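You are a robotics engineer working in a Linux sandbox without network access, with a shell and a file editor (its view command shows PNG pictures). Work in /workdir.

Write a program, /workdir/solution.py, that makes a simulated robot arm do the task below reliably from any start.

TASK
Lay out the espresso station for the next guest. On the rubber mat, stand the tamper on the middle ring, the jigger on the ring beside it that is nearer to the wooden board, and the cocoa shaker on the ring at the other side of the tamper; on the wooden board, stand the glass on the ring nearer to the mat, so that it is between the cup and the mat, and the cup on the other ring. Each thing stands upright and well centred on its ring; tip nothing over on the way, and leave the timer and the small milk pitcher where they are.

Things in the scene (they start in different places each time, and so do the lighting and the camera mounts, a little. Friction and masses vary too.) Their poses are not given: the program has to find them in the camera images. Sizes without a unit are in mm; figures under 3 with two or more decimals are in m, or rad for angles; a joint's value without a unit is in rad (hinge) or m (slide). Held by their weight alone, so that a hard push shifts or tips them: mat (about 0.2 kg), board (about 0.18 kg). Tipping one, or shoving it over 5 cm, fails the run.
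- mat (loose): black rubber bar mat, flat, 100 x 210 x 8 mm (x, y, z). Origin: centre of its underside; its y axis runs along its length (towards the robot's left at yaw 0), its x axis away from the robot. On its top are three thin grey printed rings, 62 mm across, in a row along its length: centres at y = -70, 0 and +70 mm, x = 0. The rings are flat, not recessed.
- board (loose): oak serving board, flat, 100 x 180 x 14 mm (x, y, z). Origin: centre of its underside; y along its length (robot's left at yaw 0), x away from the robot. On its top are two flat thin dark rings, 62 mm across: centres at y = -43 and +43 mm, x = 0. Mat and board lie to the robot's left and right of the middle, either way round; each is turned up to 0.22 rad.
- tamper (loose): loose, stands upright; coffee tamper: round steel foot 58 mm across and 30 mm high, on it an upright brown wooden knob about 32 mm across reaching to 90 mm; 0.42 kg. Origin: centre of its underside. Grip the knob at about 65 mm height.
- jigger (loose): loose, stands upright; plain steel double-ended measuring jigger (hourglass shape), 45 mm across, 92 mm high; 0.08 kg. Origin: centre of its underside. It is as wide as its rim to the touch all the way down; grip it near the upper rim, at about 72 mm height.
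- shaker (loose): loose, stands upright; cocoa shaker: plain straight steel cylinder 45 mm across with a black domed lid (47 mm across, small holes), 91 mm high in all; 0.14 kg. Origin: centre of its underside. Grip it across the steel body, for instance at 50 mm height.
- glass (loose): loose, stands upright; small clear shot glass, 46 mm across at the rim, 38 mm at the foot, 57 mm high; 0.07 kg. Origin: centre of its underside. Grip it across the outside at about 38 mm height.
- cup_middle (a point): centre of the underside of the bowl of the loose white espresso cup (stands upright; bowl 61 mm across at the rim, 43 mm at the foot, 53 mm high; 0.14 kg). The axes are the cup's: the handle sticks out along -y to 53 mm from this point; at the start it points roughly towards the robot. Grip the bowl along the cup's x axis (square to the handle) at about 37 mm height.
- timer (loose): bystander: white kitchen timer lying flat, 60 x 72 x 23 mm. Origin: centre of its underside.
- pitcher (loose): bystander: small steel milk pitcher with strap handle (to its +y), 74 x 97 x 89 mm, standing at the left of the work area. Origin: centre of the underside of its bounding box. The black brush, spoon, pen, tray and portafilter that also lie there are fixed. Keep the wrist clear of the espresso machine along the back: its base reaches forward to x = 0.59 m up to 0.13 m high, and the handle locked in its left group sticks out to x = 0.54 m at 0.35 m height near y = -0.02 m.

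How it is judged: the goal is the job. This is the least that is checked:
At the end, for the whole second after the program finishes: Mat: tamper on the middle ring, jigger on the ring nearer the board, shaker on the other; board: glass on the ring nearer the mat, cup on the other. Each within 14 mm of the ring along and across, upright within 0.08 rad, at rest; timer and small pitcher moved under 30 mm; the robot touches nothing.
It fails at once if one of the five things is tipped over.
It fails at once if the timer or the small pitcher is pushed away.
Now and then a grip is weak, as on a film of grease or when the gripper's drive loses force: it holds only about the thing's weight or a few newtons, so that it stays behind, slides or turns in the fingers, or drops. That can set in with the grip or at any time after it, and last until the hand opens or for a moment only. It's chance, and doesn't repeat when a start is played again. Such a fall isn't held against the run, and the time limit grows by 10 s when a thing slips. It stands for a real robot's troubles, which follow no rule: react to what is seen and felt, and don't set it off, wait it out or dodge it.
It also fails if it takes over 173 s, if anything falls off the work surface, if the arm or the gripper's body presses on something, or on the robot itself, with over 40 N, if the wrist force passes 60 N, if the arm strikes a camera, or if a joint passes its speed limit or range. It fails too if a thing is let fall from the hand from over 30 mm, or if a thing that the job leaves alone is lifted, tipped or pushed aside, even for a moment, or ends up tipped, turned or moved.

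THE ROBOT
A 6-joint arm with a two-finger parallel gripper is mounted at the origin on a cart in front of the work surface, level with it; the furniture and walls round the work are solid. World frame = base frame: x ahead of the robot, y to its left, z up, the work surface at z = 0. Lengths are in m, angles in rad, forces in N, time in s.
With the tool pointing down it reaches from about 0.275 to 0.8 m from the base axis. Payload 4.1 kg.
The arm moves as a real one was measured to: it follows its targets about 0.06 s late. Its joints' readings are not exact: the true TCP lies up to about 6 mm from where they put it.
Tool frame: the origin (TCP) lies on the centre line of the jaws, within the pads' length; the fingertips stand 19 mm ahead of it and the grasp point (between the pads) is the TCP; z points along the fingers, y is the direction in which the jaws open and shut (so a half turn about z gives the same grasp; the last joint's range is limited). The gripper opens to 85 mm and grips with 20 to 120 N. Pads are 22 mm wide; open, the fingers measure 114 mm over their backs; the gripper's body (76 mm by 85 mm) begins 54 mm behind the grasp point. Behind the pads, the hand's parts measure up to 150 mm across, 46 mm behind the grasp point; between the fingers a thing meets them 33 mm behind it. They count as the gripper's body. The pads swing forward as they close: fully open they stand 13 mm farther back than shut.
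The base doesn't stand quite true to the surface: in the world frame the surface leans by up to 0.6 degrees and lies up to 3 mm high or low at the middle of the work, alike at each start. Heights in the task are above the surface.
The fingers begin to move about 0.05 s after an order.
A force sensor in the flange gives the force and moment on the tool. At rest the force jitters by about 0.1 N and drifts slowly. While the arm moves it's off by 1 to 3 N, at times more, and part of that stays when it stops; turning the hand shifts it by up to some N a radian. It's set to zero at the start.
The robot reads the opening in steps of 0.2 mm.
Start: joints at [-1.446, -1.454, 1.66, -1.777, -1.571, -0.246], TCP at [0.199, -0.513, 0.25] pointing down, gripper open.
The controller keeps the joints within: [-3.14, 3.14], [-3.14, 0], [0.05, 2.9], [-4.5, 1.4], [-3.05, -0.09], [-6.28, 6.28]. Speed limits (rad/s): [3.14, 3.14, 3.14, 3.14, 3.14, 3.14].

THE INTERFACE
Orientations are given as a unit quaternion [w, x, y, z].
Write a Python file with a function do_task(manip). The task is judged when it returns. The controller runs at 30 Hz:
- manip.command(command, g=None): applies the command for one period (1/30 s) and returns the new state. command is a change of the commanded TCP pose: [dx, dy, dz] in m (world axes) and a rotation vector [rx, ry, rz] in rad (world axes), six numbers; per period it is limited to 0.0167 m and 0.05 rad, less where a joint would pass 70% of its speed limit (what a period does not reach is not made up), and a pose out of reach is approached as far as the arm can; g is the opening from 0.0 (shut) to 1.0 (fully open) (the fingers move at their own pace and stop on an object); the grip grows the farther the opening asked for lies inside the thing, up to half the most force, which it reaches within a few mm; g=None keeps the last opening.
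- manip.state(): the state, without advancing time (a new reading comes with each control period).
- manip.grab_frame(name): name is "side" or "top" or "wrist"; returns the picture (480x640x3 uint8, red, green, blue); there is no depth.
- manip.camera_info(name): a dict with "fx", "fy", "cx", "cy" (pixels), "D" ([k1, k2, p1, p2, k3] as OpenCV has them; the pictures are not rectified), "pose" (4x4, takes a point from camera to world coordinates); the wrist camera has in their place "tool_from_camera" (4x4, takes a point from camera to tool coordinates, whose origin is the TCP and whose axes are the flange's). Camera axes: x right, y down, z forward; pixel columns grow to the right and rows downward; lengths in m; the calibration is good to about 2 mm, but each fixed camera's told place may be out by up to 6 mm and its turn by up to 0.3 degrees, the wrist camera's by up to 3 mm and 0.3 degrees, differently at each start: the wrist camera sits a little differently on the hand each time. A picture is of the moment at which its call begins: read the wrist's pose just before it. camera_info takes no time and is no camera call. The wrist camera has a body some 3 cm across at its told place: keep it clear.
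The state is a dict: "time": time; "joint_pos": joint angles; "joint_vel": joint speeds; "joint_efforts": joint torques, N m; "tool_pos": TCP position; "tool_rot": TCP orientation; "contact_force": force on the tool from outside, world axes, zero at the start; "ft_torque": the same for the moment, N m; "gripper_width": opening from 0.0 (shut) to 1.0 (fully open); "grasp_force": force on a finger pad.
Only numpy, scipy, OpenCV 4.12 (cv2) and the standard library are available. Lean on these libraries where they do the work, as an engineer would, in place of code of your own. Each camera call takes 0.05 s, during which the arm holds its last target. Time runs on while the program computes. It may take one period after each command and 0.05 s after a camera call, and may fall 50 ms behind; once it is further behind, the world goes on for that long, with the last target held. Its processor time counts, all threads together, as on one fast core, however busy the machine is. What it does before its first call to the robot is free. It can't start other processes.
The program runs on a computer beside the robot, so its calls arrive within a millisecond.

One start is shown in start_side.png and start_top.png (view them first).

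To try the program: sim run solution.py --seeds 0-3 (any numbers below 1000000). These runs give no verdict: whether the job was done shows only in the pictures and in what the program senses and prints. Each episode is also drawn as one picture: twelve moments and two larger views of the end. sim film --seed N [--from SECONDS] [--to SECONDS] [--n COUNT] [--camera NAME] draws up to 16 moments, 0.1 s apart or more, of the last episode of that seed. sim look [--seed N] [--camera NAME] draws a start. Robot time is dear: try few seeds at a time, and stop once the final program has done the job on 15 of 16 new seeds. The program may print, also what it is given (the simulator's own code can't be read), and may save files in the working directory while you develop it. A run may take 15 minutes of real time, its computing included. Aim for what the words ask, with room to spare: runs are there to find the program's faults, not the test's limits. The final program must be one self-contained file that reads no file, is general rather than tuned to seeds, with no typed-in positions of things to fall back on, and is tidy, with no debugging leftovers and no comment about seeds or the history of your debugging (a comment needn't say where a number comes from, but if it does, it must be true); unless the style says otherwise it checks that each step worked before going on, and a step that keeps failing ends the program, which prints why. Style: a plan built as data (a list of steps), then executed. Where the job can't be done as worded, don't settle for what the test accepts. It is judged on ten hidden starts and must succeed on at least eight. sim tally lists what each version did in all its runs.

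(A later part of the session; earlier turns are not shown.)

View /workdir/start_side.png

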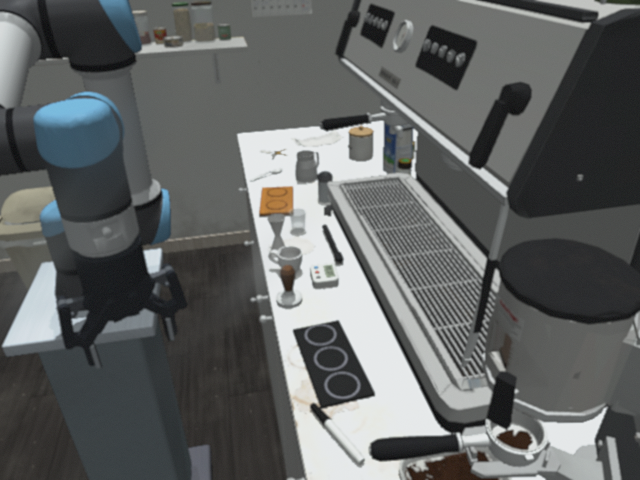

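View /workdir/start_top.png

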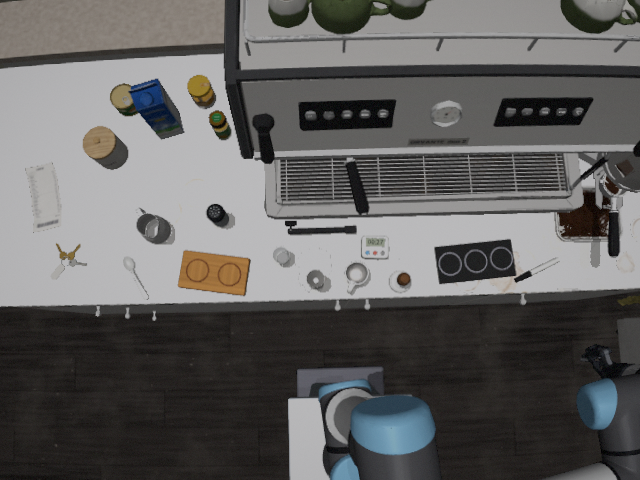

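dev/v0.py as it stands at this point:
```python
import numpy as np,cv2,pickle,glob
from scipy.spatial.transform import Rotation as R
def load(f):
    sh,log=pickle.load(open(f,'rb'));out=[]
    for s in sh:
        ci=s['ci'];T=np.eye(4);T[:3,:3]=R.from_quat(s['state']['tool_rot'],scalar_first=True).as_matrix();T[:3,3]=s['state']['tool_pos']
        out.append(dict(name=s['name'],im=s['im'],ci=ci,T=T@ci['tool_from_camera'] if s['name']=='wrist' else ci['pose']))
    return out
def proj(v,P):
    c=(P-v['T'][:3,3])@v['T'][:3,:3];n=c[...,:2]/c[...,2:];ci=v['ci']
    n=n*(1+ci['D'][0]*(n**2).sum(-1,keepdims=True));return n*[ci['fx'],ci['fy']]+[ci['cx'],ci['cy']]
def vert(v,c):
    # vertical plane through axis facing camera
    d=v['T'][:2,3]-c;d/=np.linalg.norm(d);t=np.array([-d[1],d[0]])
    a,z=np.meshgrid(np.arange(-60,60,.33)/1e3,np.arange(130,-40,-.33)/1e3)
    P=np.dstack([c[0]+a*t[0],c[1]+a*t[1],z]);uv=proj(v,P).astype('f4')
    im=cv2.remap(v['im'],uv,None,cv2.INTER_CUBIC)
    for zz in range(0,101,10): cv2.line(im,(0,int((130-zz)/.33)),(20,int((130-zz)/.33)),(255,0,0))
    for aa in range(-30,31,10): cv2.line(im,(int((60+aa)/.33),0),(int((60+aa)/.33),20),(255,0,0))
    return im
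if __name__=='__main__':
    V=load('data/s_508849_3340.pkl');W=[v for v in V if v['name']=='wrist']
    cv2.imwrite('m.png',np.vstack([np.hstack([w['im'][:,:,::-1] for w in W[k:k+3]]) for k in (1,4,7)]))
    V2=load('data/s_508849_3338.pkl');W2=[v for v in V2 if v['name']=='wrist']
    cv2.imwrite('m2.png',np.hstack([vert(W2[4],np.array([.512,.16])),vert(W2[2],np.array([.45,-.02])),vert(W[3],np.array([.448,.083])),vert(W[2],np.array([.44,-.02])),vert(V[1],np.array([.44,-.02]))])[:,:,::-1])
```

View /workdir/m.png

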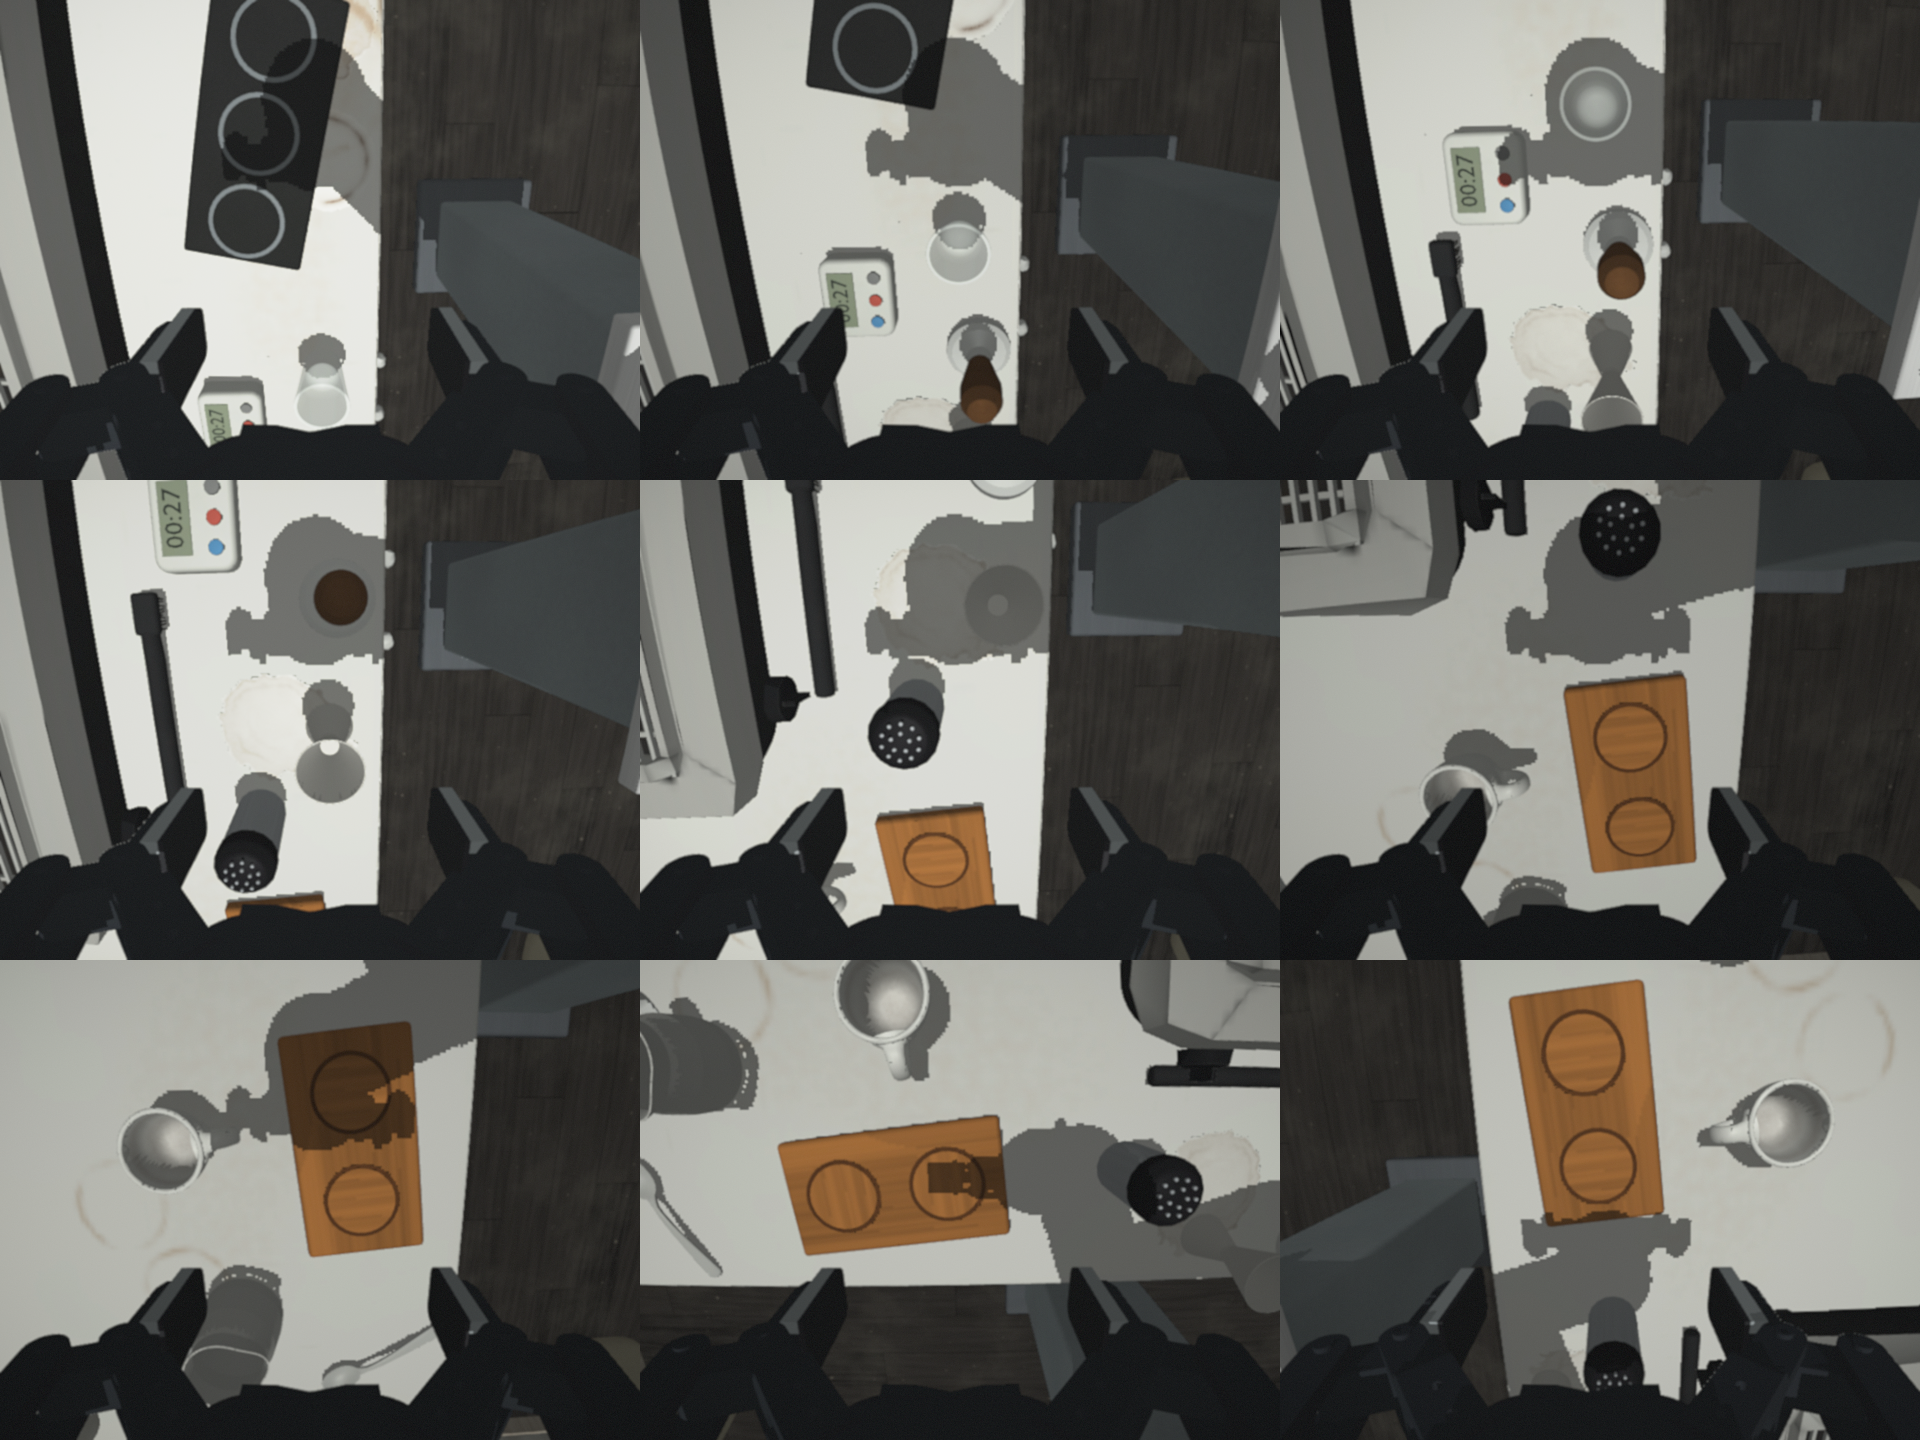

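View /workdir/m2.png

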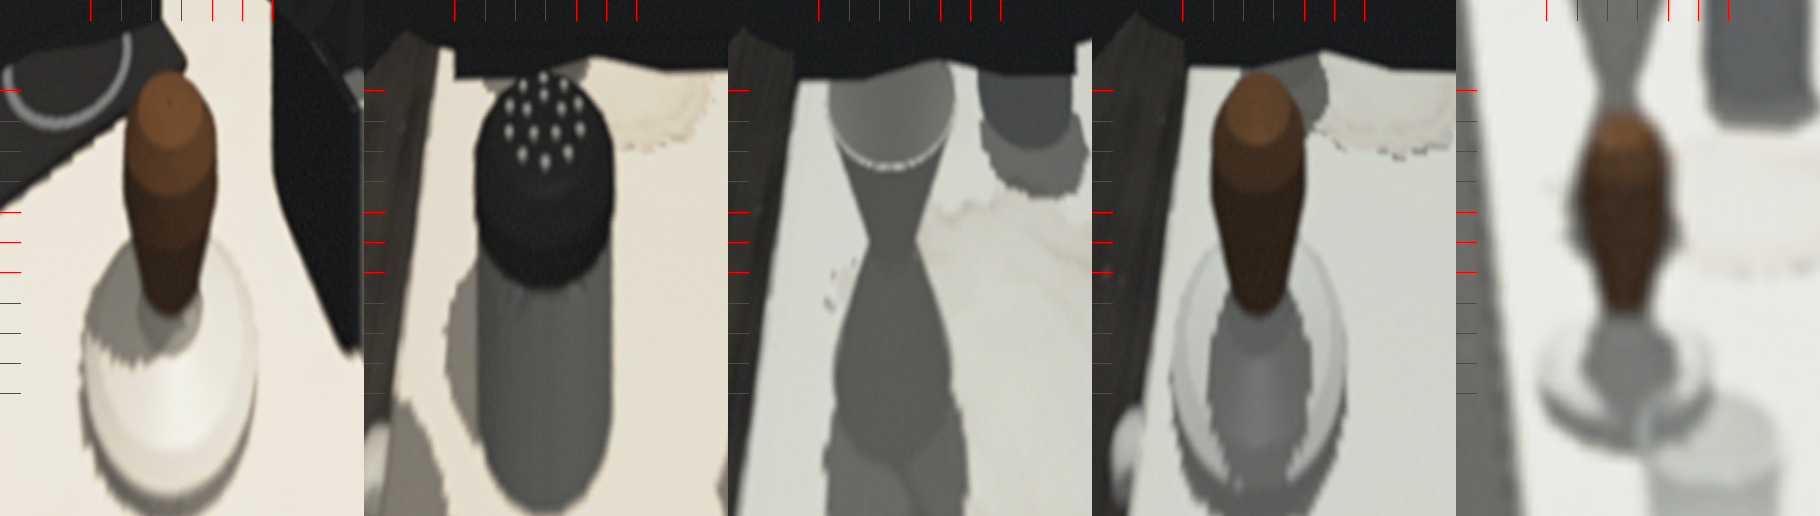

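```bash
cd /workdir; cat > dev/v1.py <<'E'
import sys;sys.path.insert(0,'dev')
from v0 import *
import time
MASK=np.zeros((480,640),np.float32);MASK[3:298,3:-3]=1;MASK[290:412,218:414]=1
X0,X1,Y0,Y1=.38,.72,-.5,.52
def field(v,z,box,px=.001):
    x,y=np.meshgrid(np.arange(box[0],box[1],px),np.arange(box[2],box[3],px),indexing='ij')
    uv=proj(v,np.dstack([x,y,np.full_like(x,z)])).astype('f4')
    if 'g' not in v: v['g']=np.sqrt(cv2.GaussianBlur(v['im'].astype('f4').mean(2),(0,0),.7)+4)
    g=cv2.remap(v['g'],uv,None,cv2.INTER_LINEAR);m=cv2.remap(MASK,uv,None,cv2.INTER_LINEAR)
    gx=cv2.Scharr(g,-1,0,1)/32;gy=cv2.Scharr(g,-1,1,0)/32
    n=m/(gx*gx+gy*gy+.05**2)
    return (gx*gx-gy*gy)*n,2*gx*gy*n,m
def ring(f,r,w=.8):
    r*=1000;k=int(r+3);x,y=np.mgrid[-k:k+1,-k:k+1].astype('f4');d=np.hypot(x,y)+1e-6
    K=np.exp(-.5*((d-r)/w)**2);K/=K.sum()
    b=dict(borderType=cv2.BORDER_CONSTANT)
    return cv2.filter2D(f[0],-1,K*(x*x-y*y)/d**2,**b)+cv2.filter2D(f[1],-1,K*2*x*y/d**2,**b),cv2.filter2D(f[2],-1,K,**b)
if __name__=='__main__':
  P={'3340':dict(cup=(.637,.342),shaker=(.51,.162),jig=(.448,.083),tamp=(.44,-.02),glass=(.451,-.13),ring=(.5,.31),mring=(.5,-.34)),
     '3338':dict(glass=(.635,.345),tamp=(.515,.16),cup=(.455,.08),shaker=(.45,-.02),jig=(.435,-.13),mring=(.49,.32),ring=(.495,-.27)),
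     '3200':dict(tamp=(.635,.335),jig=(.515,.16),cup=(.45,.08),glass=(.44,-.02),shaker=(.45,-.13),ring=(.485,.31),mring=(.48,-.33))}
  rows=[]
  for k,d in P.items():
    W=[v for v in load(f'data/s_508849_{k}.pkl') if v['name']=='wrist'][:8];row=[]
    for n in ['cup','shaker','jig','tamp','glass','ring','mring']:
        c=d[n];box=(c[0]-.06,c[0]+.06,c[1]-.06,c[1]+.06);zs=np.arange(-6,104,2)/1e3;rs=np.arange(10,36,1)/1e3
        Ws=[v for v in W if -.09<c[1]-v['T'][1,3]<.2]
        S=np.zeros((len(zs),len(rs)));A={}
        for i,z in enumerate(zs):
            F=[field(v,z,box) for v in Ws]
            for j,r in enumerate(rs):
                o=[ring(f,r) for f in F];s=(sum(a for a,b in o)/(sum(b for a,b in o)+.2))[40:80,40:80];S[i,j]=s.max();A[i,j]=np.unravel_index(s.argmax(),s.shape)
        i,j=np.unravel_index(S.argmax(),S.shape);print(k,n,len(Ws),zs[i],rs[j],S.max().round(2),np.array(c)-.02+np.array(A[i,j])/1e3)
        row.append(cv2.copyMakeBorder(cv2.resize(cv2.applyColorMap((np.clip(S[::-1],0,1)*255).astype('u1'),cv2.COLORMAP_JET),None,fx=8,fy=6,interpolation=0),2,2,2,2,0))
    rows.append(np.hstack(row))
  cv2.imwrite('m.png',np.vstack(rows))
E
time python3 dev/v1.py
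```

View /workdir/m.png

```text
3340 cup 2 0.052 0.028 0.79 [0.631 0.351]
3340 shaker 3 0.082 0.023 0.81 [0.507 0.169]
3340 jig 3 0.092 0.022 0.79 [0.444 0.089]
3340 tamp 3 0.082 0.016 0.81 [ 0.436 -0.016]
3340 glass 2 0.058 0.021 0.79 [ 0.451 -0.125]
3340 ring 2 0.014 0.028 0.82 [0.497 0.314]
3340 mring 2 0.014 0.027 0.88 [ 0.497 -0.335]
3338 cup 3 0.054 0.027 0.8 [0.455 0.082]
3338 shaker 3 0.082 0.023 0.78 [ 0.451 -0.023]
3338 jig 2 0.098 0.021 0.75 [ 0.439 -0.127]
3338 tamp 3 0.08 0.016 0.76 [0.512 0.166]
3338 glass 2 0.086 0.018 0.66 [0.615 0.339]
3338 ring 3 0.02 0.029 0.85 [ 0.498 -0.274]
3338 mring 2 0.008 0.027 0.88 [0.482 0.337]
3200 cup 3 0.05 0.028 0.83 [0.456 0.086]
3200 shaker 2 0.076 0.023 0.85 [ 0.447 -0.128]
3200 jig 3 0.092 0.022 0.83 [0.513 0.173]
3200 tamp 2 0.078 0.016 0.74 [0.628 0.343]
3200 glass 3 0.06 0.02 0.72 [ 0.446 -0.02 ]
3200 ring 2 0.012 0.031 0.85 [0.478 0.308]
3200 mring 2 0.012 0.027 0.89 [ 0.487 -0.334]

real	4m41.716s
user	4m41.785s
sys	0m0.108s
```

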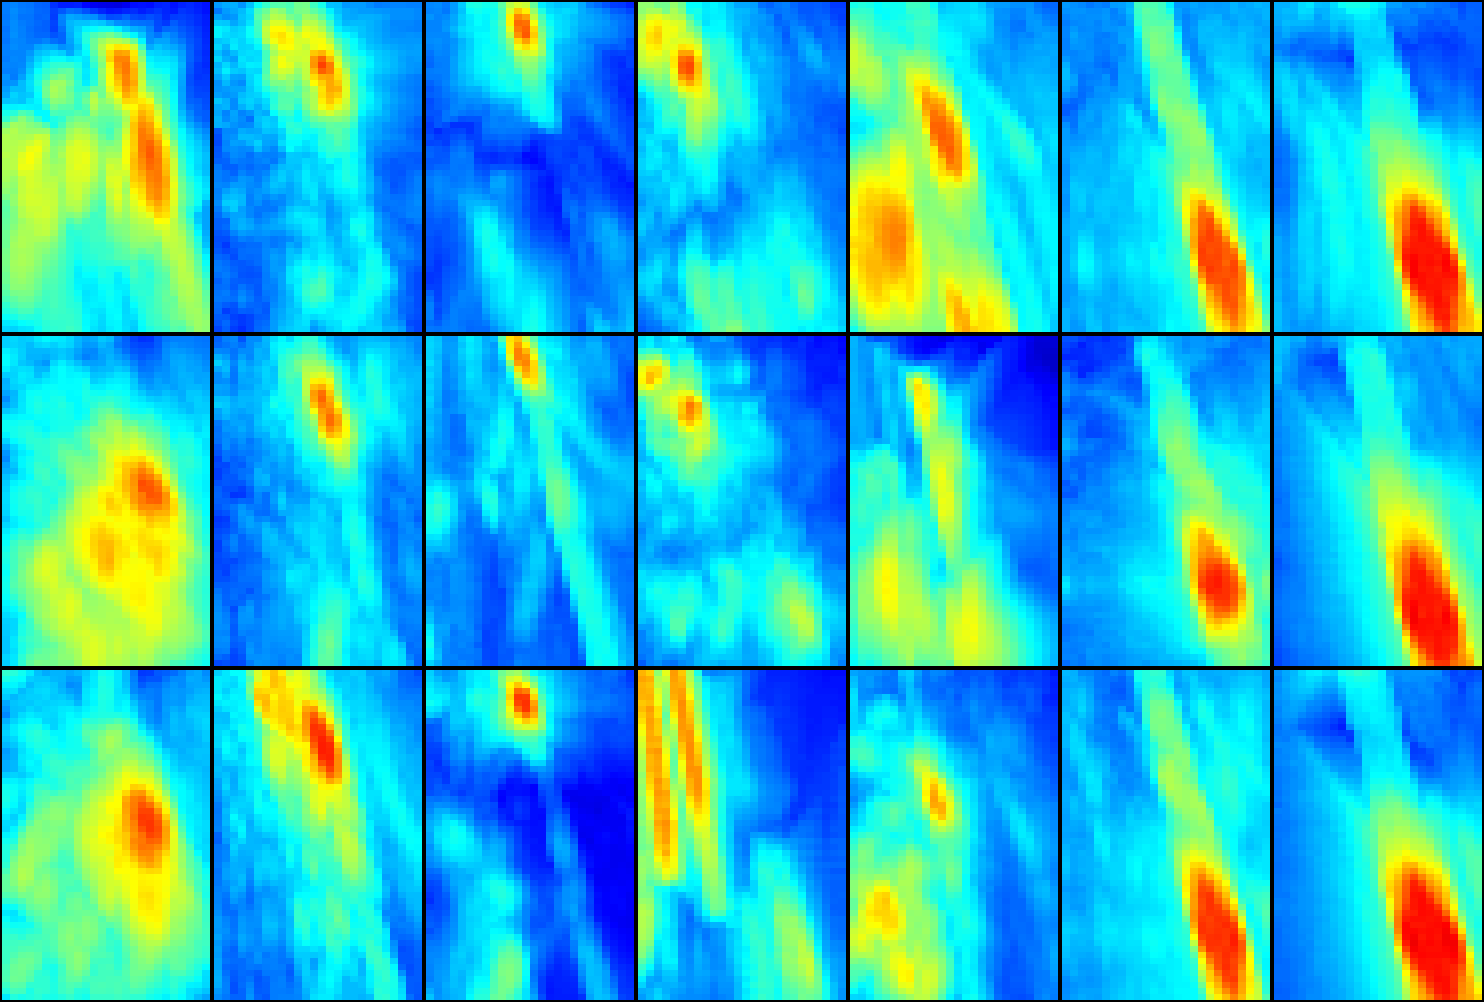

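```bash
cd /workdir; python3 -c "import matplotlib" ; cat > dev/plot.py <<'E'
import numpy as np,cv2
def plot(t,rows,fn,W=1800,H=170):
    ims=[];cols=[(0,0,220),(0,150,0),(220,0,0)]
    for name,Y in rows:
        Y=np.array(Y,float).reshape(len(t),-1);im=np.full((H,W,3),255,'u1');lo,hi=Y.min(),Y.max()+1e-9
        X=((t-t[0])/(t[-1]-t[0])*(W-1))
        st=1 if t[-1]-t[0]<40 else 5
        for s in range(int(t[0])+1,int(t[-1])+1):
            if s%st==0:
                x=int((s-t[0])/(t[-1]-t[0])*(W-1));cv2.line(im,(x,0),(x,H),(225,225,225));cv2.putText(im,str(s),(x,H-3),0,.35,(90,90,90))
        for k in range(Y.shape[1]): cv2.polylines(im,[np.c_[X,H-5-(Y[:,k]-lo)/(hi-lo)*(H-10)].astype('i4')],False,cols[k%3],1,cv2.LINE_AA)
        cv2.putText(im,f'{name} {lo:.3f}..{hi:.3f}',(5,14),0,.5,(0,0,0));im[-1]=0;ims.append(im)
    cv2.imwrite(fn,np.vstack(ims))
def show(log,fn='m.png',a=0,b=1e9):
    log=[s for s in log if a<=s['time']<=b];g=lambda k:np.array([s[k] for s in log])
    plot(g('time'),[('xy',g('tool_pos')[:,:2]),('z',g('tool_pos')[:,2]),('Fxy',g('contact_force')[:,:2]),('Fz',g('contact_force')[:,2]),('M',g('ft_torque')),('w',g('gripper_width')*85),('gf',g('grasp_force'))],fn)
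E
python3 -c "
import sys,pickle;sys.path.insert(0,'dev');from plot import *
show(pickle.load(open('data/s_508849_3340.pkl','rb'))[1])"
```

View /workdir/m.png

```text
Traceback (most recent call last):
  File "<string>", line 1, in <module>
    import matplotlib
ModuleNotFoundError: No module named 'matplotlib'
```

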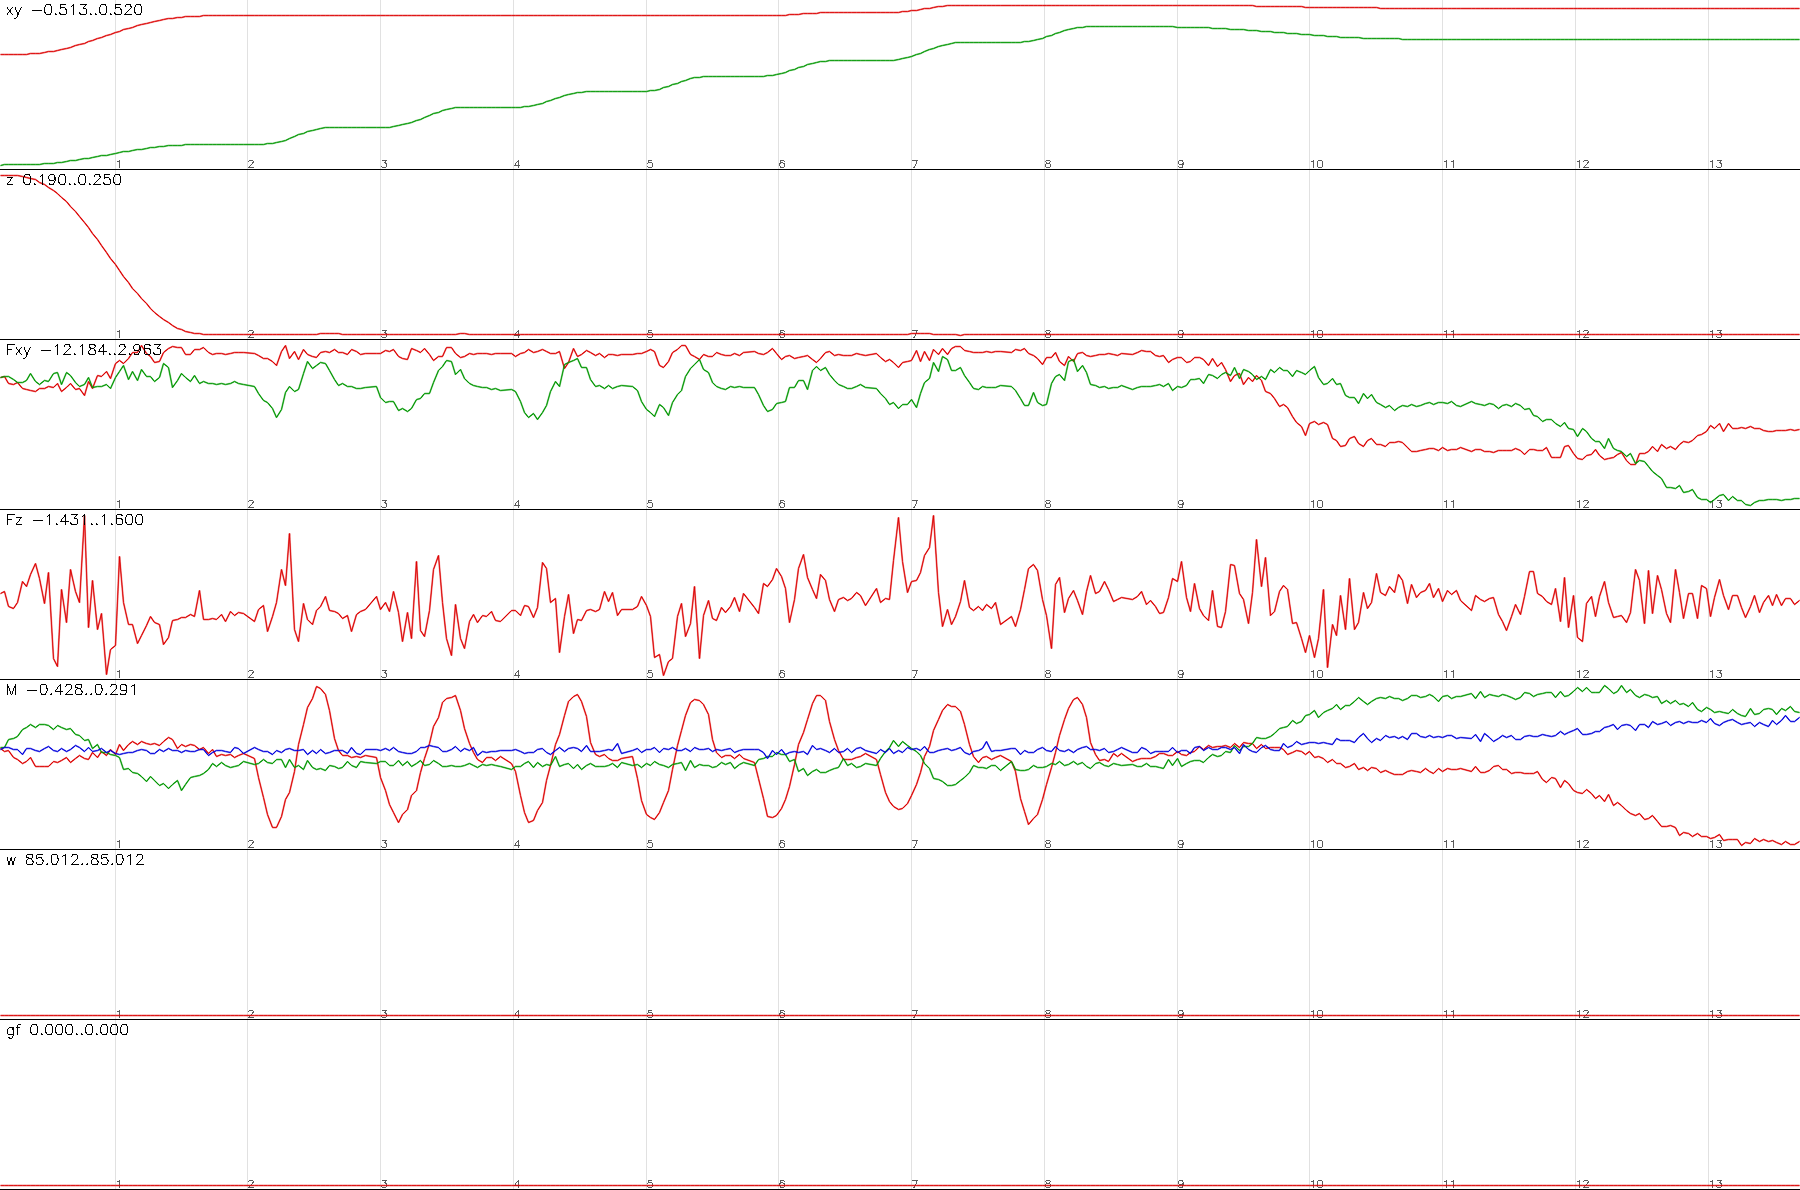

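```bash
cd /workdir; cat > solution.py <<'E'
"""Lay out the espresso station: stand five things on the rings of the mat and the board.

The wrist camera surveys the counter; rims and rings are found as circles of known radius and
height. A plan (a list of steps) is then built and executed. Units: m, rad, N, s.
"""
import itertools
from dataclasses import dataclass
from functools import lru_cache

import cv2
import numpy as np
from scipy.ndimage import gaussian_filter1d, maximum_filter
from scipy.optimize import least_squares
from scipy.sparse import coo_matrix
from scipy.sparse.csgraph import dijkstra
from scipy.spatial.transform import Rotation


class StepFailed(Exception):
    """A step's check did not pass."""


# ---------------------------------------------------------------- shapes

@dataclass(frozen=True)
class Circle:
    """A level circle to look for: the radii of its edges and its height."""
    radii: tuple
    z: float


@dataclass(frozen=True)
class Thing:
    name: str
    rim: Circle
    height: float
    radius: float       # at its widest
    width: float        # between the pads
    grip_z: float


@dataclass(frozen=True)
class Plate:
    name: str
    ring: Circle
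    ring_offsets: tuple
    half_length: float


TAMPER = Thing("tamper", Circle((0.016,), 0.080), 0.090, 0.029, 0.032, 0.065)
JIGGER = Thing("jigger", Circle((0.022,), 0.092), 0.092, 0.0225, 0.045, 0.072)
SHAKER = Thing("shaker", Circle((0.0233,), 0.080), 0.091, 0.0235, 0.046, 0.053)
GLASS = Thing("glass", Circle((0.0205, 0.023), 0.057), 0.057, 0.023, 0.046, 0.038)
CUP = Thing("cup", Circle((0.0275, 0.0305), 0.053), 0.053, 0.0305, 0.061, 0.037)
THINGS = (TAMPER, JIGGER, SHAKER, GLASS, CUP)
MAT = Plate("mat", Circle((0.0275, 0.031), 0.008), (-0.070, 0.0, 0.070), 0.105)
BOARD = Plate("board", Circle((0.0285, 0.031), 0.014), (-0.043, 0.043), 0.090)
PITCHER_RIM = Circle((0.029, 0.031, 0.033), 0.087)

WORK_AREA = np.array([[0.40, -0.52], [0.72, 0.58]])


def unit(angle):
    return np.array([np.cos(angle), np.sin(angle)])


def pose_matrix(rotation, position):
    pose = np.eye(4)
    pose[:3, :3], pose[:3, 3] = rotation.as_matrix(), position
    return pose


def tool_pose(state):
    return pose_matrix(Rotation.from_quat(state["tool_rot"], scalar_first=True), state["tool_pos"])


# ---------------------------------------------------------------- seeing

PIXEL = 0.001           # cell size of the plan views


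@dataclass
class View:
    """An undistorted wrist picture and the tool pose at which it was taken."""
    colour: np.ndarray
    tone: np.ndarray
    tool: np.ndarray


@lru_cache
def ring_kernels(radii):
    """Kernels that average over the circles: plainly, and weighted for edges that run along them."""
    reach = int(max(radii) / PIXEL) + 3
    x, y = np.mgrid[-reach:reach + 1, -reach:reach + 1]
    band = sum(np.exp(-0.5 * ((np.hypot(x, y) - r / PIXEL) / 0.8) ** 2) for r in radii)
    band /= band.sum()
    twice = 2 * np.arctan2(y, x)
    return [k.astype(np.float32) for k in (band * np.cos(twice), band * np.sin(twice), band)]


def correlate(image, kernel):
    return cv2.filter2D(image, -1, kernel, borderType=cv2.BORDER_CONSTANT)


def square(centre, reach):
    return np.array([centre - reach, centre + reach])


def peak(score, area):
    """Place and value of a plan view's maximum, to a fraction of a cell."""
    cell = np.array(np.unravel_index(score.argmax(), score.shape))
    low = np.maximum(cell - 2, 0)
    patch = score[low[0]:cell[0] + 3, low[1]:cell[1] + 3]
    weight = np.maximum(patch - score.max() + 0.08, 0)
    centre = (np.indices(patch.shape) * weight).sum((1, 2)) / weight.sum()
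    return area[0] + (low + centre) * PIXEL, float(score.max())


class Eye:
    """The wrist camera, with its estimates of its own mount and of the counter's plane."""

    def __init__(self, manip):
        self.manip = manip
        info = manip.camera_info("wrist")
        self.matrix = np.array([[info["fx"], 0, info["cx"]], [0, info["fy"], info["cy"]], [0, 0, 1]])
        self.undistort = cv2.initUndistortRectifyMap(
            self.matrix, np.array(info["D"]), None, self.matrix, (640, 480), cv2.CV_32FC1)
        self.mount = np.array(info["tool_from_camera"])
        self.plane = np.zeros(3)
        self.clear = np.zeros((480, 640), np.float32)      # where the open hand hides nothing
        self.clear[3:298, 3:-3] = self.clear[290:414, 218:414] = 1

    def surface(self, xy, plane=None):
        """Height of the counter."""
        plane = self.plane if plane is None else plane
        return plane[0] + (xy - WORK_AREA.mean(0)) @ plane[1:]

    def snap(self):
        tool = tool_pose(self.manip.state())
        colour = cv2.remap(self.manip.grab_frame("wrist"), *self.undistort, cv2.INTER_LINEAR)
        grey = cv2.cvtColor(colour.astype(np.float32), cv2.COLOR_RGB2GRAY)
        return View(colour, np.sqrt(cv2.GaussianBlur(grey, (0, 0), 0.6) + 4), tool)

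    def plan_view(self, view, image, area, z):
        """The image as projected on the plane z above the counter; rows run along x, columns along y."""
        cell_to_world = np.array([[0, PIXEL, area[0, 0]], [PIXEL, 0, area[0, 1]],
                                  [*(self.plane[:0:-1] * PIXEL), self.surface(area[0]) + z], [0, 0, 1]])
        homography = self.matrix @ (np.linalg.inv(view.tool @ self.mount) @ cell_to_world)[:3]
        rows, columns = np.round((area[1] - area[0]) / PIXEL).astype(int)
        return cv2.warpPerspective(image, homography, (columns, rows),
                                   flags=cv2.INTER_LINEAR | cv2.WARP_INVERSE_MAP)

    def edges(self, view, area, z):
        """Edge directions (as doubled angles, so of either sign, and with contrast levelled) and visibility."""
        tone, seen = (self.plan_view(view, image, area, z) for image in (view.tone, self.clear))
        gx, gy = cv2.Scharr(tone, -1, 0, 1, scale=1 / 32), cv2.Scharr(tone, -1, 1, 0, scale=1 / 32)
        weight = seen / (gx * gx + gy * gy + 0.04 ** 2)
        return (gx * gx - gy * gy) * weight, 2 * gx * gy * weight, seen

    def circle_votes(self, view, circle, area):
        """For each centre in the area: the share of the circle backed by edges, and the share in sight."""
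        kernels = ring_kernels(circle.radii)
        pad = len(kernels[0]) // 2
        fields = self.edges(view, area + [[-pad * PIXEL], [pad * PIXEL]], circle.z)
        a, b, seen = (correlate(f, k)[pad:-pad, pad:-pad] for f, k in zip(fields, kernels))
        return a + b, seen

    def circle_score(self, views, circle, area, slack=1):
        """Agreement of all views on a circle; each view may be off by slack // 2 cells."""
        votes, seen = zip(*(self.circle_votes(view, circle, area) for view in views))
        return sum(cv2.dilate(v, np.ones((slack, slack))) for v in votes) / np.maximum(sum(seen), 0.8 + 0.1 * len(views))

    def find(self, views, circle, centre, reach):
        area = square(centre, reach)
        return peak(self.circle_score(views, circle, area), area)

    def mosaic(self, views, area, z):
        """Mean colour on a level plane, each view scaled so that the lit counter is about 1."""
        total, count = 0.0, 1e-3
        for view in views:
            seen = self.plan_view(view, self.clear, area, z)[..., None]
            white = np.percentile(view.colour[:300:8, ::8], 92, axis=(0, 1)).astype(np.float32)
            total, count = total + self.plan_view(view, view.colour, area, z) * seen / white, count + seen
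        return total / count

    def calibrate(self, views, circles):
        """Bundle adjustment of the mount and the counter's plane on (circle, rough centre) pairs."""
        sightings = []
        for (index, (circle, centre)), view in itertools.product(enumerate(circles), views):
            area = square(centre, 0.009)
            votes, seen = self.circle_votes(view, circle, area)
            xy, score = peak(votes, area)
            if score > 0.45 and seen.min() > 0.85:
                point = np.linalg.solve(view.tool @ self.mount, [*xy, self.surface(xy) + circle.z, 1])
                sightings.append((index, circle.z, np.linalg.inv(view.tool), point[:2] / point[2]))
        if len(sightings) < 10:
            raise StepFailed("too few circles in sight to calibrate the camera")
        index, height, from_world, bearing = map(np.array, zip(*sightings))
        spread = np.array([0.003] * 3 + [0.002] * 3 + [0.004, 0.007, 0.007])

        def mount(p):
            return self.mount @ pose_matrix(Rotation.from_rotvec(p[:3]), p[3:6])

        def residuals(p):
            xy = p[9:].reshape(-1, 2)[index]
            world = np.c_[xy, self.surface(xy, p[6:9]) + height, np.ones(len(xy))]
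            point = np.einsum("nij,nj->ni", np.linalg.inv(mount(p)) @ from_world, world)
            return np.r_[(point[:, :2] / point[:, 2:3] - bearing).ravel() / 0.002, p[:9] / spread]

        start = np.r_[np.zeros(9), np.ravel([centre for _, centre in circles])]
        fit = least_squares(residuals, start, loss="soft_l1", x_scale=0.002, max_nfev=25)
        self.mount, self.plane = mount(fit.x), fit.x[6:9]


def warmth(colour):
    return (colour[..., 0] - colour[..., 2]) / (colour[..., 0] + colour[..., 2] + 0.02)


def ramp(value, zero, one):
    return np.clip((value - zero) / (one - zero), 0, 1)


def cells(area):
    rows, columns = np.round((area[1] - area[0]) / PIXEL).astype(int)
    return area[0] + np.moveaxis(np.indices((rows, columns)), 0, -1) * PIXEL


def find_plate(eye, views, plate, area):
    """Centres of a plate's rings, in order of rising y."""
    colour = cv2.blur(eye.mosaic(views, area, plate.ring.z), (25, 25))
    fits = ramp(warmth(colour), 0.15, 0.35) if plate is BOARD else ramp(colour.mean(2), 0.6, 0.4)
    score = (eye.circle_score(views, plate.ring, area, slack=3) * fits).astype(np.float32)
    best = (-1.0, None)
    for yaw in np.arange(-0.36, 0.37, 0.01):
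        offsets = np.outer(plate.ring_offsets, unit(yaw + np.pi / 2))
        total = sum(cv2.warpAffine(score, np.c_[np.eye(2), -o[::-1] / PIXEL], score.shape[::-1]) for o in offsets)
        centre, value = peak(total / len(offsets), area)
        best = max(best, (value, centre + offsets), key=lambda b: b[0])
    if best[0] < 0.35:
        raise StepFailed(f"the {plate.name} was not found")
    return best[1]


def thing_score(eye, views, thing, area):
    """Rim score with the colour inside the rim taken into account."""
    colour = cv2.blur(eye.mosaic(views, area, thing.rim.z), (19, 19))
    if thing is TAMPER:
        fits = ramp(warmth(colour), 0.05, 0.2)
    elif thing is SHAKER:
        fits = ramp(colour.mean(2), 0.55, 0.3)
    else:
        fits = ramp(colour.mean(2), 0.15, 0.35)
    return eye.circle_score(views, thing.rim, area, slack=3) * (0.4 + 0.6 * fits)


def find_things(eye, views, rings):
    """The best places for all five things at once, no two in one place and none on a ring."""
    grid = cells(WORK_AREA)
    free = np.all([np.linalg.norm(grid - ring, axis=2) > 0.06 for ring in rings], axis=0)
    options = []
    for thing in THINGS:
        score = thing_score(eye, views, thing, WORK_AREA) * free
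        found = []
        for _ in range(5):
            found.append(peak(score, WORK_AREA))
            score[np.linalg.norm(grid - found[-1][0], axis=2) < 0.03] = 0
        options.append(found)
    for choice in sorted(itertools.product(*options), key=lambda c: -sum(score for _, score in c)):
        if all(np.linalg.norm(a[0] - b[0]) > 0.055 for a, b in itertools.combinations(choice, 2)):
            break
    for thing, (_, score) in zip(THINGS, choice):
        if score < 0.35:
            raise StepFailed(f"the {thing.name} was not found")
    return {thing: xy for thing, (xy, _) in zip(THINGS, choice)}


def find_handle(eye, views, centre, expected):
    """Direction of the cup's handle: where two edges run straight out from the bowl."""
    area = square(centre, 0.06)
    a, b, _ = np.sum([eye.edges(view, area, 0.044) for view in views], axis=0)
    offset = cells(area) - centre
    angles = expected + np.arange(-1.0, 1.01, 0.04)
    scores = []
    for angle in angles:
        along, across = offset @ unit(angle), offset @ unit(angle + np.pi / 2)
        sides = (along > 0.035) & (along < 0.051) & (np.abs(np.abs(across) - 0.005) < 0.002)
        scores.append(-(a[sides] * np.cos(2 * angle) + b[sides] * np.sin(2 * angle)).mean())
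    return angles[np.argmax(gaussian_filter1d(scores, 1.5))]


def find_timer(eye, views):
    """Centre of the timer, from its row of buttons: red in the middle, blue to the left of it."""
    red, green, blue = np.moveaxis(cv2.GaussianBlur(eye.mosaic(views, WORK_AREA, 0.023), (0, 0), 2), 2, 0)
    blueness = (blue - red) / (blue + red + 0.1)
    redness = (red - green - 2 * np.abs(green - blue)) / (red + green + 0.1)
    middle, score = peak(np.minimum(redness, maximum_filter(blueness, 45)) + 0.2 * redness, WORK_AREA)
    if score < 0.08:
        raise StepFailed("the timer was not found")
    left, _ = peak(blueness * (np.linalg.norm(cells(WORK_AREA) - middle, axis=2) < 0.028), WORK_AREA)
    return middle + 0.016 * unit(np.arctan2(*(left - middle)[::-1]) - np.pi / 2)


def find_pitcher(eye, views, taken):
    """Centre of the pitcher's mouth: the best wide, high circle that nothing else accounts for."""
    grid = cells(WORK_AREA)
    free = np.all([np.linalg.norm(grid - xy, axis=2) > 0.08 for xy in taken], axis=0)
    return peak(eye.circle_score(views, PITCHER_RIM, WORK_AREA, slack=5) * free, WORK_AREA)
E
cat > dev/off.py <<'E'
import sys,pickle,glob,time;sys.path.insert(0,'.')
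from solution import *
np.set_printoptions(precision=4,suppress=True)
class Fake:
    def __init__(s,sh): s.sh=[x for x in sh if x['name']=='wrist'];s.i=0
    def camera_info(s,n): return s.sh[0]['ci']
    def state(s): return s.sh[s.i]['state']
    def grab_frame(s,n): s.i+=1;return s.sh[s.i-1]['im']
if __name__=='__main__':
  ims=[]
  for f in sorted(glob.glob('data/s_*')):
    m=Fake(pickle.load(open(f,'rb'))[0]);e=Eye(m);V=[e.snap() for _ in m.sh];t=time.process_time();cv2.setNumThreads(1)
    r={p:find_plate(e,V,p,WORK_AREA) for p in (MAT,BOARD)};print(time.process_time()-t)
    th=find_things(e,V,np.vstack(list(r.values())));print(time.process_time()-t)
    m0=e.mount
    e.calibrate(V,[(p.ring,c) for p in r for c in r[p]]+[(k.rim,th[k]) for k in (JIGGER,GLASS,CUP)]);print(time.process_time()-t)
    print('mount',(e.mount-m0)[:3,3],Rotation.from_matrix((np.linalg.inv(m0)@e.mount)[:3,:3]).as_rotvec(),'plane',e.plane)
    for p in r:
        print(p.name,r[p].ravel(),[e.find(V,p.ring,c,.01) for c in r[p]])
    for k in th: print(k.name,th[k],e.find(V,k.rim,th[k],.01),[round(float(thing_score(e,V,j,square(th[k],.02)).max()),2) for j in THINGS])
    h=find_handle(e,V,th[CUP],np.pi);tm=find_timer(e,V);pi=find_pitcher(e,V,[*th.values(),*r[MAT],*r[BOARD],tm]);print(h,tm,pi,time.process_time()-t)
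    im=(np.clip(e.mosaic(V,WORK_AREA,.04),0,1)*255).astype('u1').copy();px=lambda p:tuple(((p-WORK_AREA[0])*1000)[::-1].astype(int).tolist())
    for p in [*th.values(),*r[MAT],*r[BOARD],tm,pi[0],th[CUP]+.05*unit(h)]: cv2.circle(im,px(p),3,(255,0,0),-1)
    ims.append(im[::-1,::-1,::-1])
  cv2.imwrite('m.png',np.vstack(ims))
E
python3 dev/off.py
```

View /workdir/m.png

```text
2.932878714
9.180290733
9.629891687999999
mount [ 0.002  -0.0011  0.0003] [ 0.0029 -0.0011  0.0063] plane [ 0.0006  0.0004 -0.0048]
mat [ 0.4761 -0.4029  0.4879 -0.334   0.4998 -0.265 ] [(array([ 0.4765, -0.4061]), 0.9392530918121338), (array([ 0.4883, -0.337 ]), 0.9732422828674316), (array([ 0.5004, -0.2685]), 0.9527170062065125)]
board [0.4779 0.3052 0.4941 0.3897] [(array([0.4792, 0.3049]), 0.9348572492599487), (array([0.4953, 0.3894]), 0.9406119585037231)]
tamper [0.6271 0.3399] (array([0.6281, 0.3393]), 0.8719110488891602) [0.89, 0.27, 0.34, 0.28, 0.19]
jigger [0.5125 0.171 ] (array([0.5135, 0.1703]), 0.8736357092857361) [0.13, 0.89, 0.37, 0.21, 0.14]
shaker [ 0.4466 -0.1267] (array([ 0.4479, -0.1303]), 0.8631779551506042) [0.26, 0.57, 0.9, 0.34, 0.19]
glass [ 0.446  -0.0206] (array([ 0.4474, -0.0234]), 0.6322987675666809) [0.17, 0.29, 0.13, 0.64, 0.31]
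cup [0.456 0.084] (array([0.4577, 0.0817]), 0.7665265202522278) [0.18, 0.48, 0.24, 0.58, 0.79]
2.7415926535897936 [ 0.5403 -0.0732] (array([0.626, 0.172]), 0.31335046887397766) 12.683468963
3.261617021000001
8.992274922000002
9.449292427000001
mount [0.0014 0.0016 0.0005] [0.0017 0.     0.0114] plane [ 0.002  -0.0004 -0.0061]
mat [0.4954 0.2671 0.4801 0.3354 0.4648 0.4037] [(array([0.4948, 0.2663]), 0.9696827530860901), (array([0.4804, 0.3349]), 0.9587152004241943), (array([0.4662, 0.4033]), 0.9399135112762451)]
board [ 0.4957 -0.3571  0.4982 -0.2711] [(array([ 0.4926, -0.3604]), 0.8923242092132568), (array([ 0.4954, -0.2748]), 0.9038825631141663)]
tamper [0.5113 0.1654] (array([0.5099, 0.1638]), 0.7660126686096191) [0.84, 0.31, 0.27, 0.24, 0.22]
jigger [ 0.4389 -0.1254] (array([ 0.437 , -0.1279]), 0.8117192387580872) [0.15, 0.82, 0.27, 0.34, 0.22]
shaker [ 0.4507 -0.0222] (array([ 0.4491, -0.0247]), 0.8567245006561279) [0.17, 0.54, 0.91, 0.32, 0.26]
glass [0.6242 0.3416] (array([0.6244, 0.3396]), 0.6398807764053345) [0.15, 0.36, 0.16, 0.65, 0.28]
cup [0.4542 0.0821] (array([0.4532, 0.0798]), 0.7567206025123596) [0.19, 0.35, 0.2, 0.57, 0.77]
2.8615926535897938 [ 0.5323 -0.0747] (array([0.6259, 0.1719]), 0.31711113452911377) 12.539003268
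3.4799725089999995
9.556697966999998
9.984605164000001
mount [ 0.0013 -0.0005  0.0005] [ 0.003  -0.0008  0.0106] plane [ 0.0018 -0.0012 -0.0032]
mat [ 0.4834 -0.4027  0.498  -0.3343  0.5126 -0.2658] [(array([ 0.4831, -0.4062]), 0.9098684787750244), (array([ 0.4973, -0.3376]), 0.9656125903129578), (array([ 0.5118, -0.2692]), 0.9603855013847351)]
board [0.4961 0.3125 0.4858 0.3978] [(array([0.497 , 0.3117]), 0.903285801410675), (array([0.4879, 0.3972]), 0.9115049839019775)]
tamper [ 0.4359 -0.0155] (array([ 0.4368, -0.0185]), 0.9130505919456482) [0.92, 0.36, 0.38, 0.26, 0.25]
jigger [0.4436 0.089 ] (array([0.4442, 0.0866]), 0.8613150715827942) [0.19, 0.88, 0.39, 0.31, 0.24]
shaker [0.5077 0.1699] (array([0.5073, 0.1667]), 0.7939442992210388) [0.16, 0.41, 0.82, 0.17, 0.14]
glass [ 0.4515 -0.1235] (array([ 0.452 , -0.1268]), 0.7446865439414978) [0.21, 0.37, 0.16, 0.76, 0.33]
cup [0.6309 0.3494] (array([0.6308, 0.3477]), 0.7694264650344849) [0.22, 0.48, 0.25, 0.58, 0.78]
3.301592653589794 [ 0.5388 -0.0758] (array([0.6259, 0.1711]), 0.3265807330608368) 13.043366323999997
```

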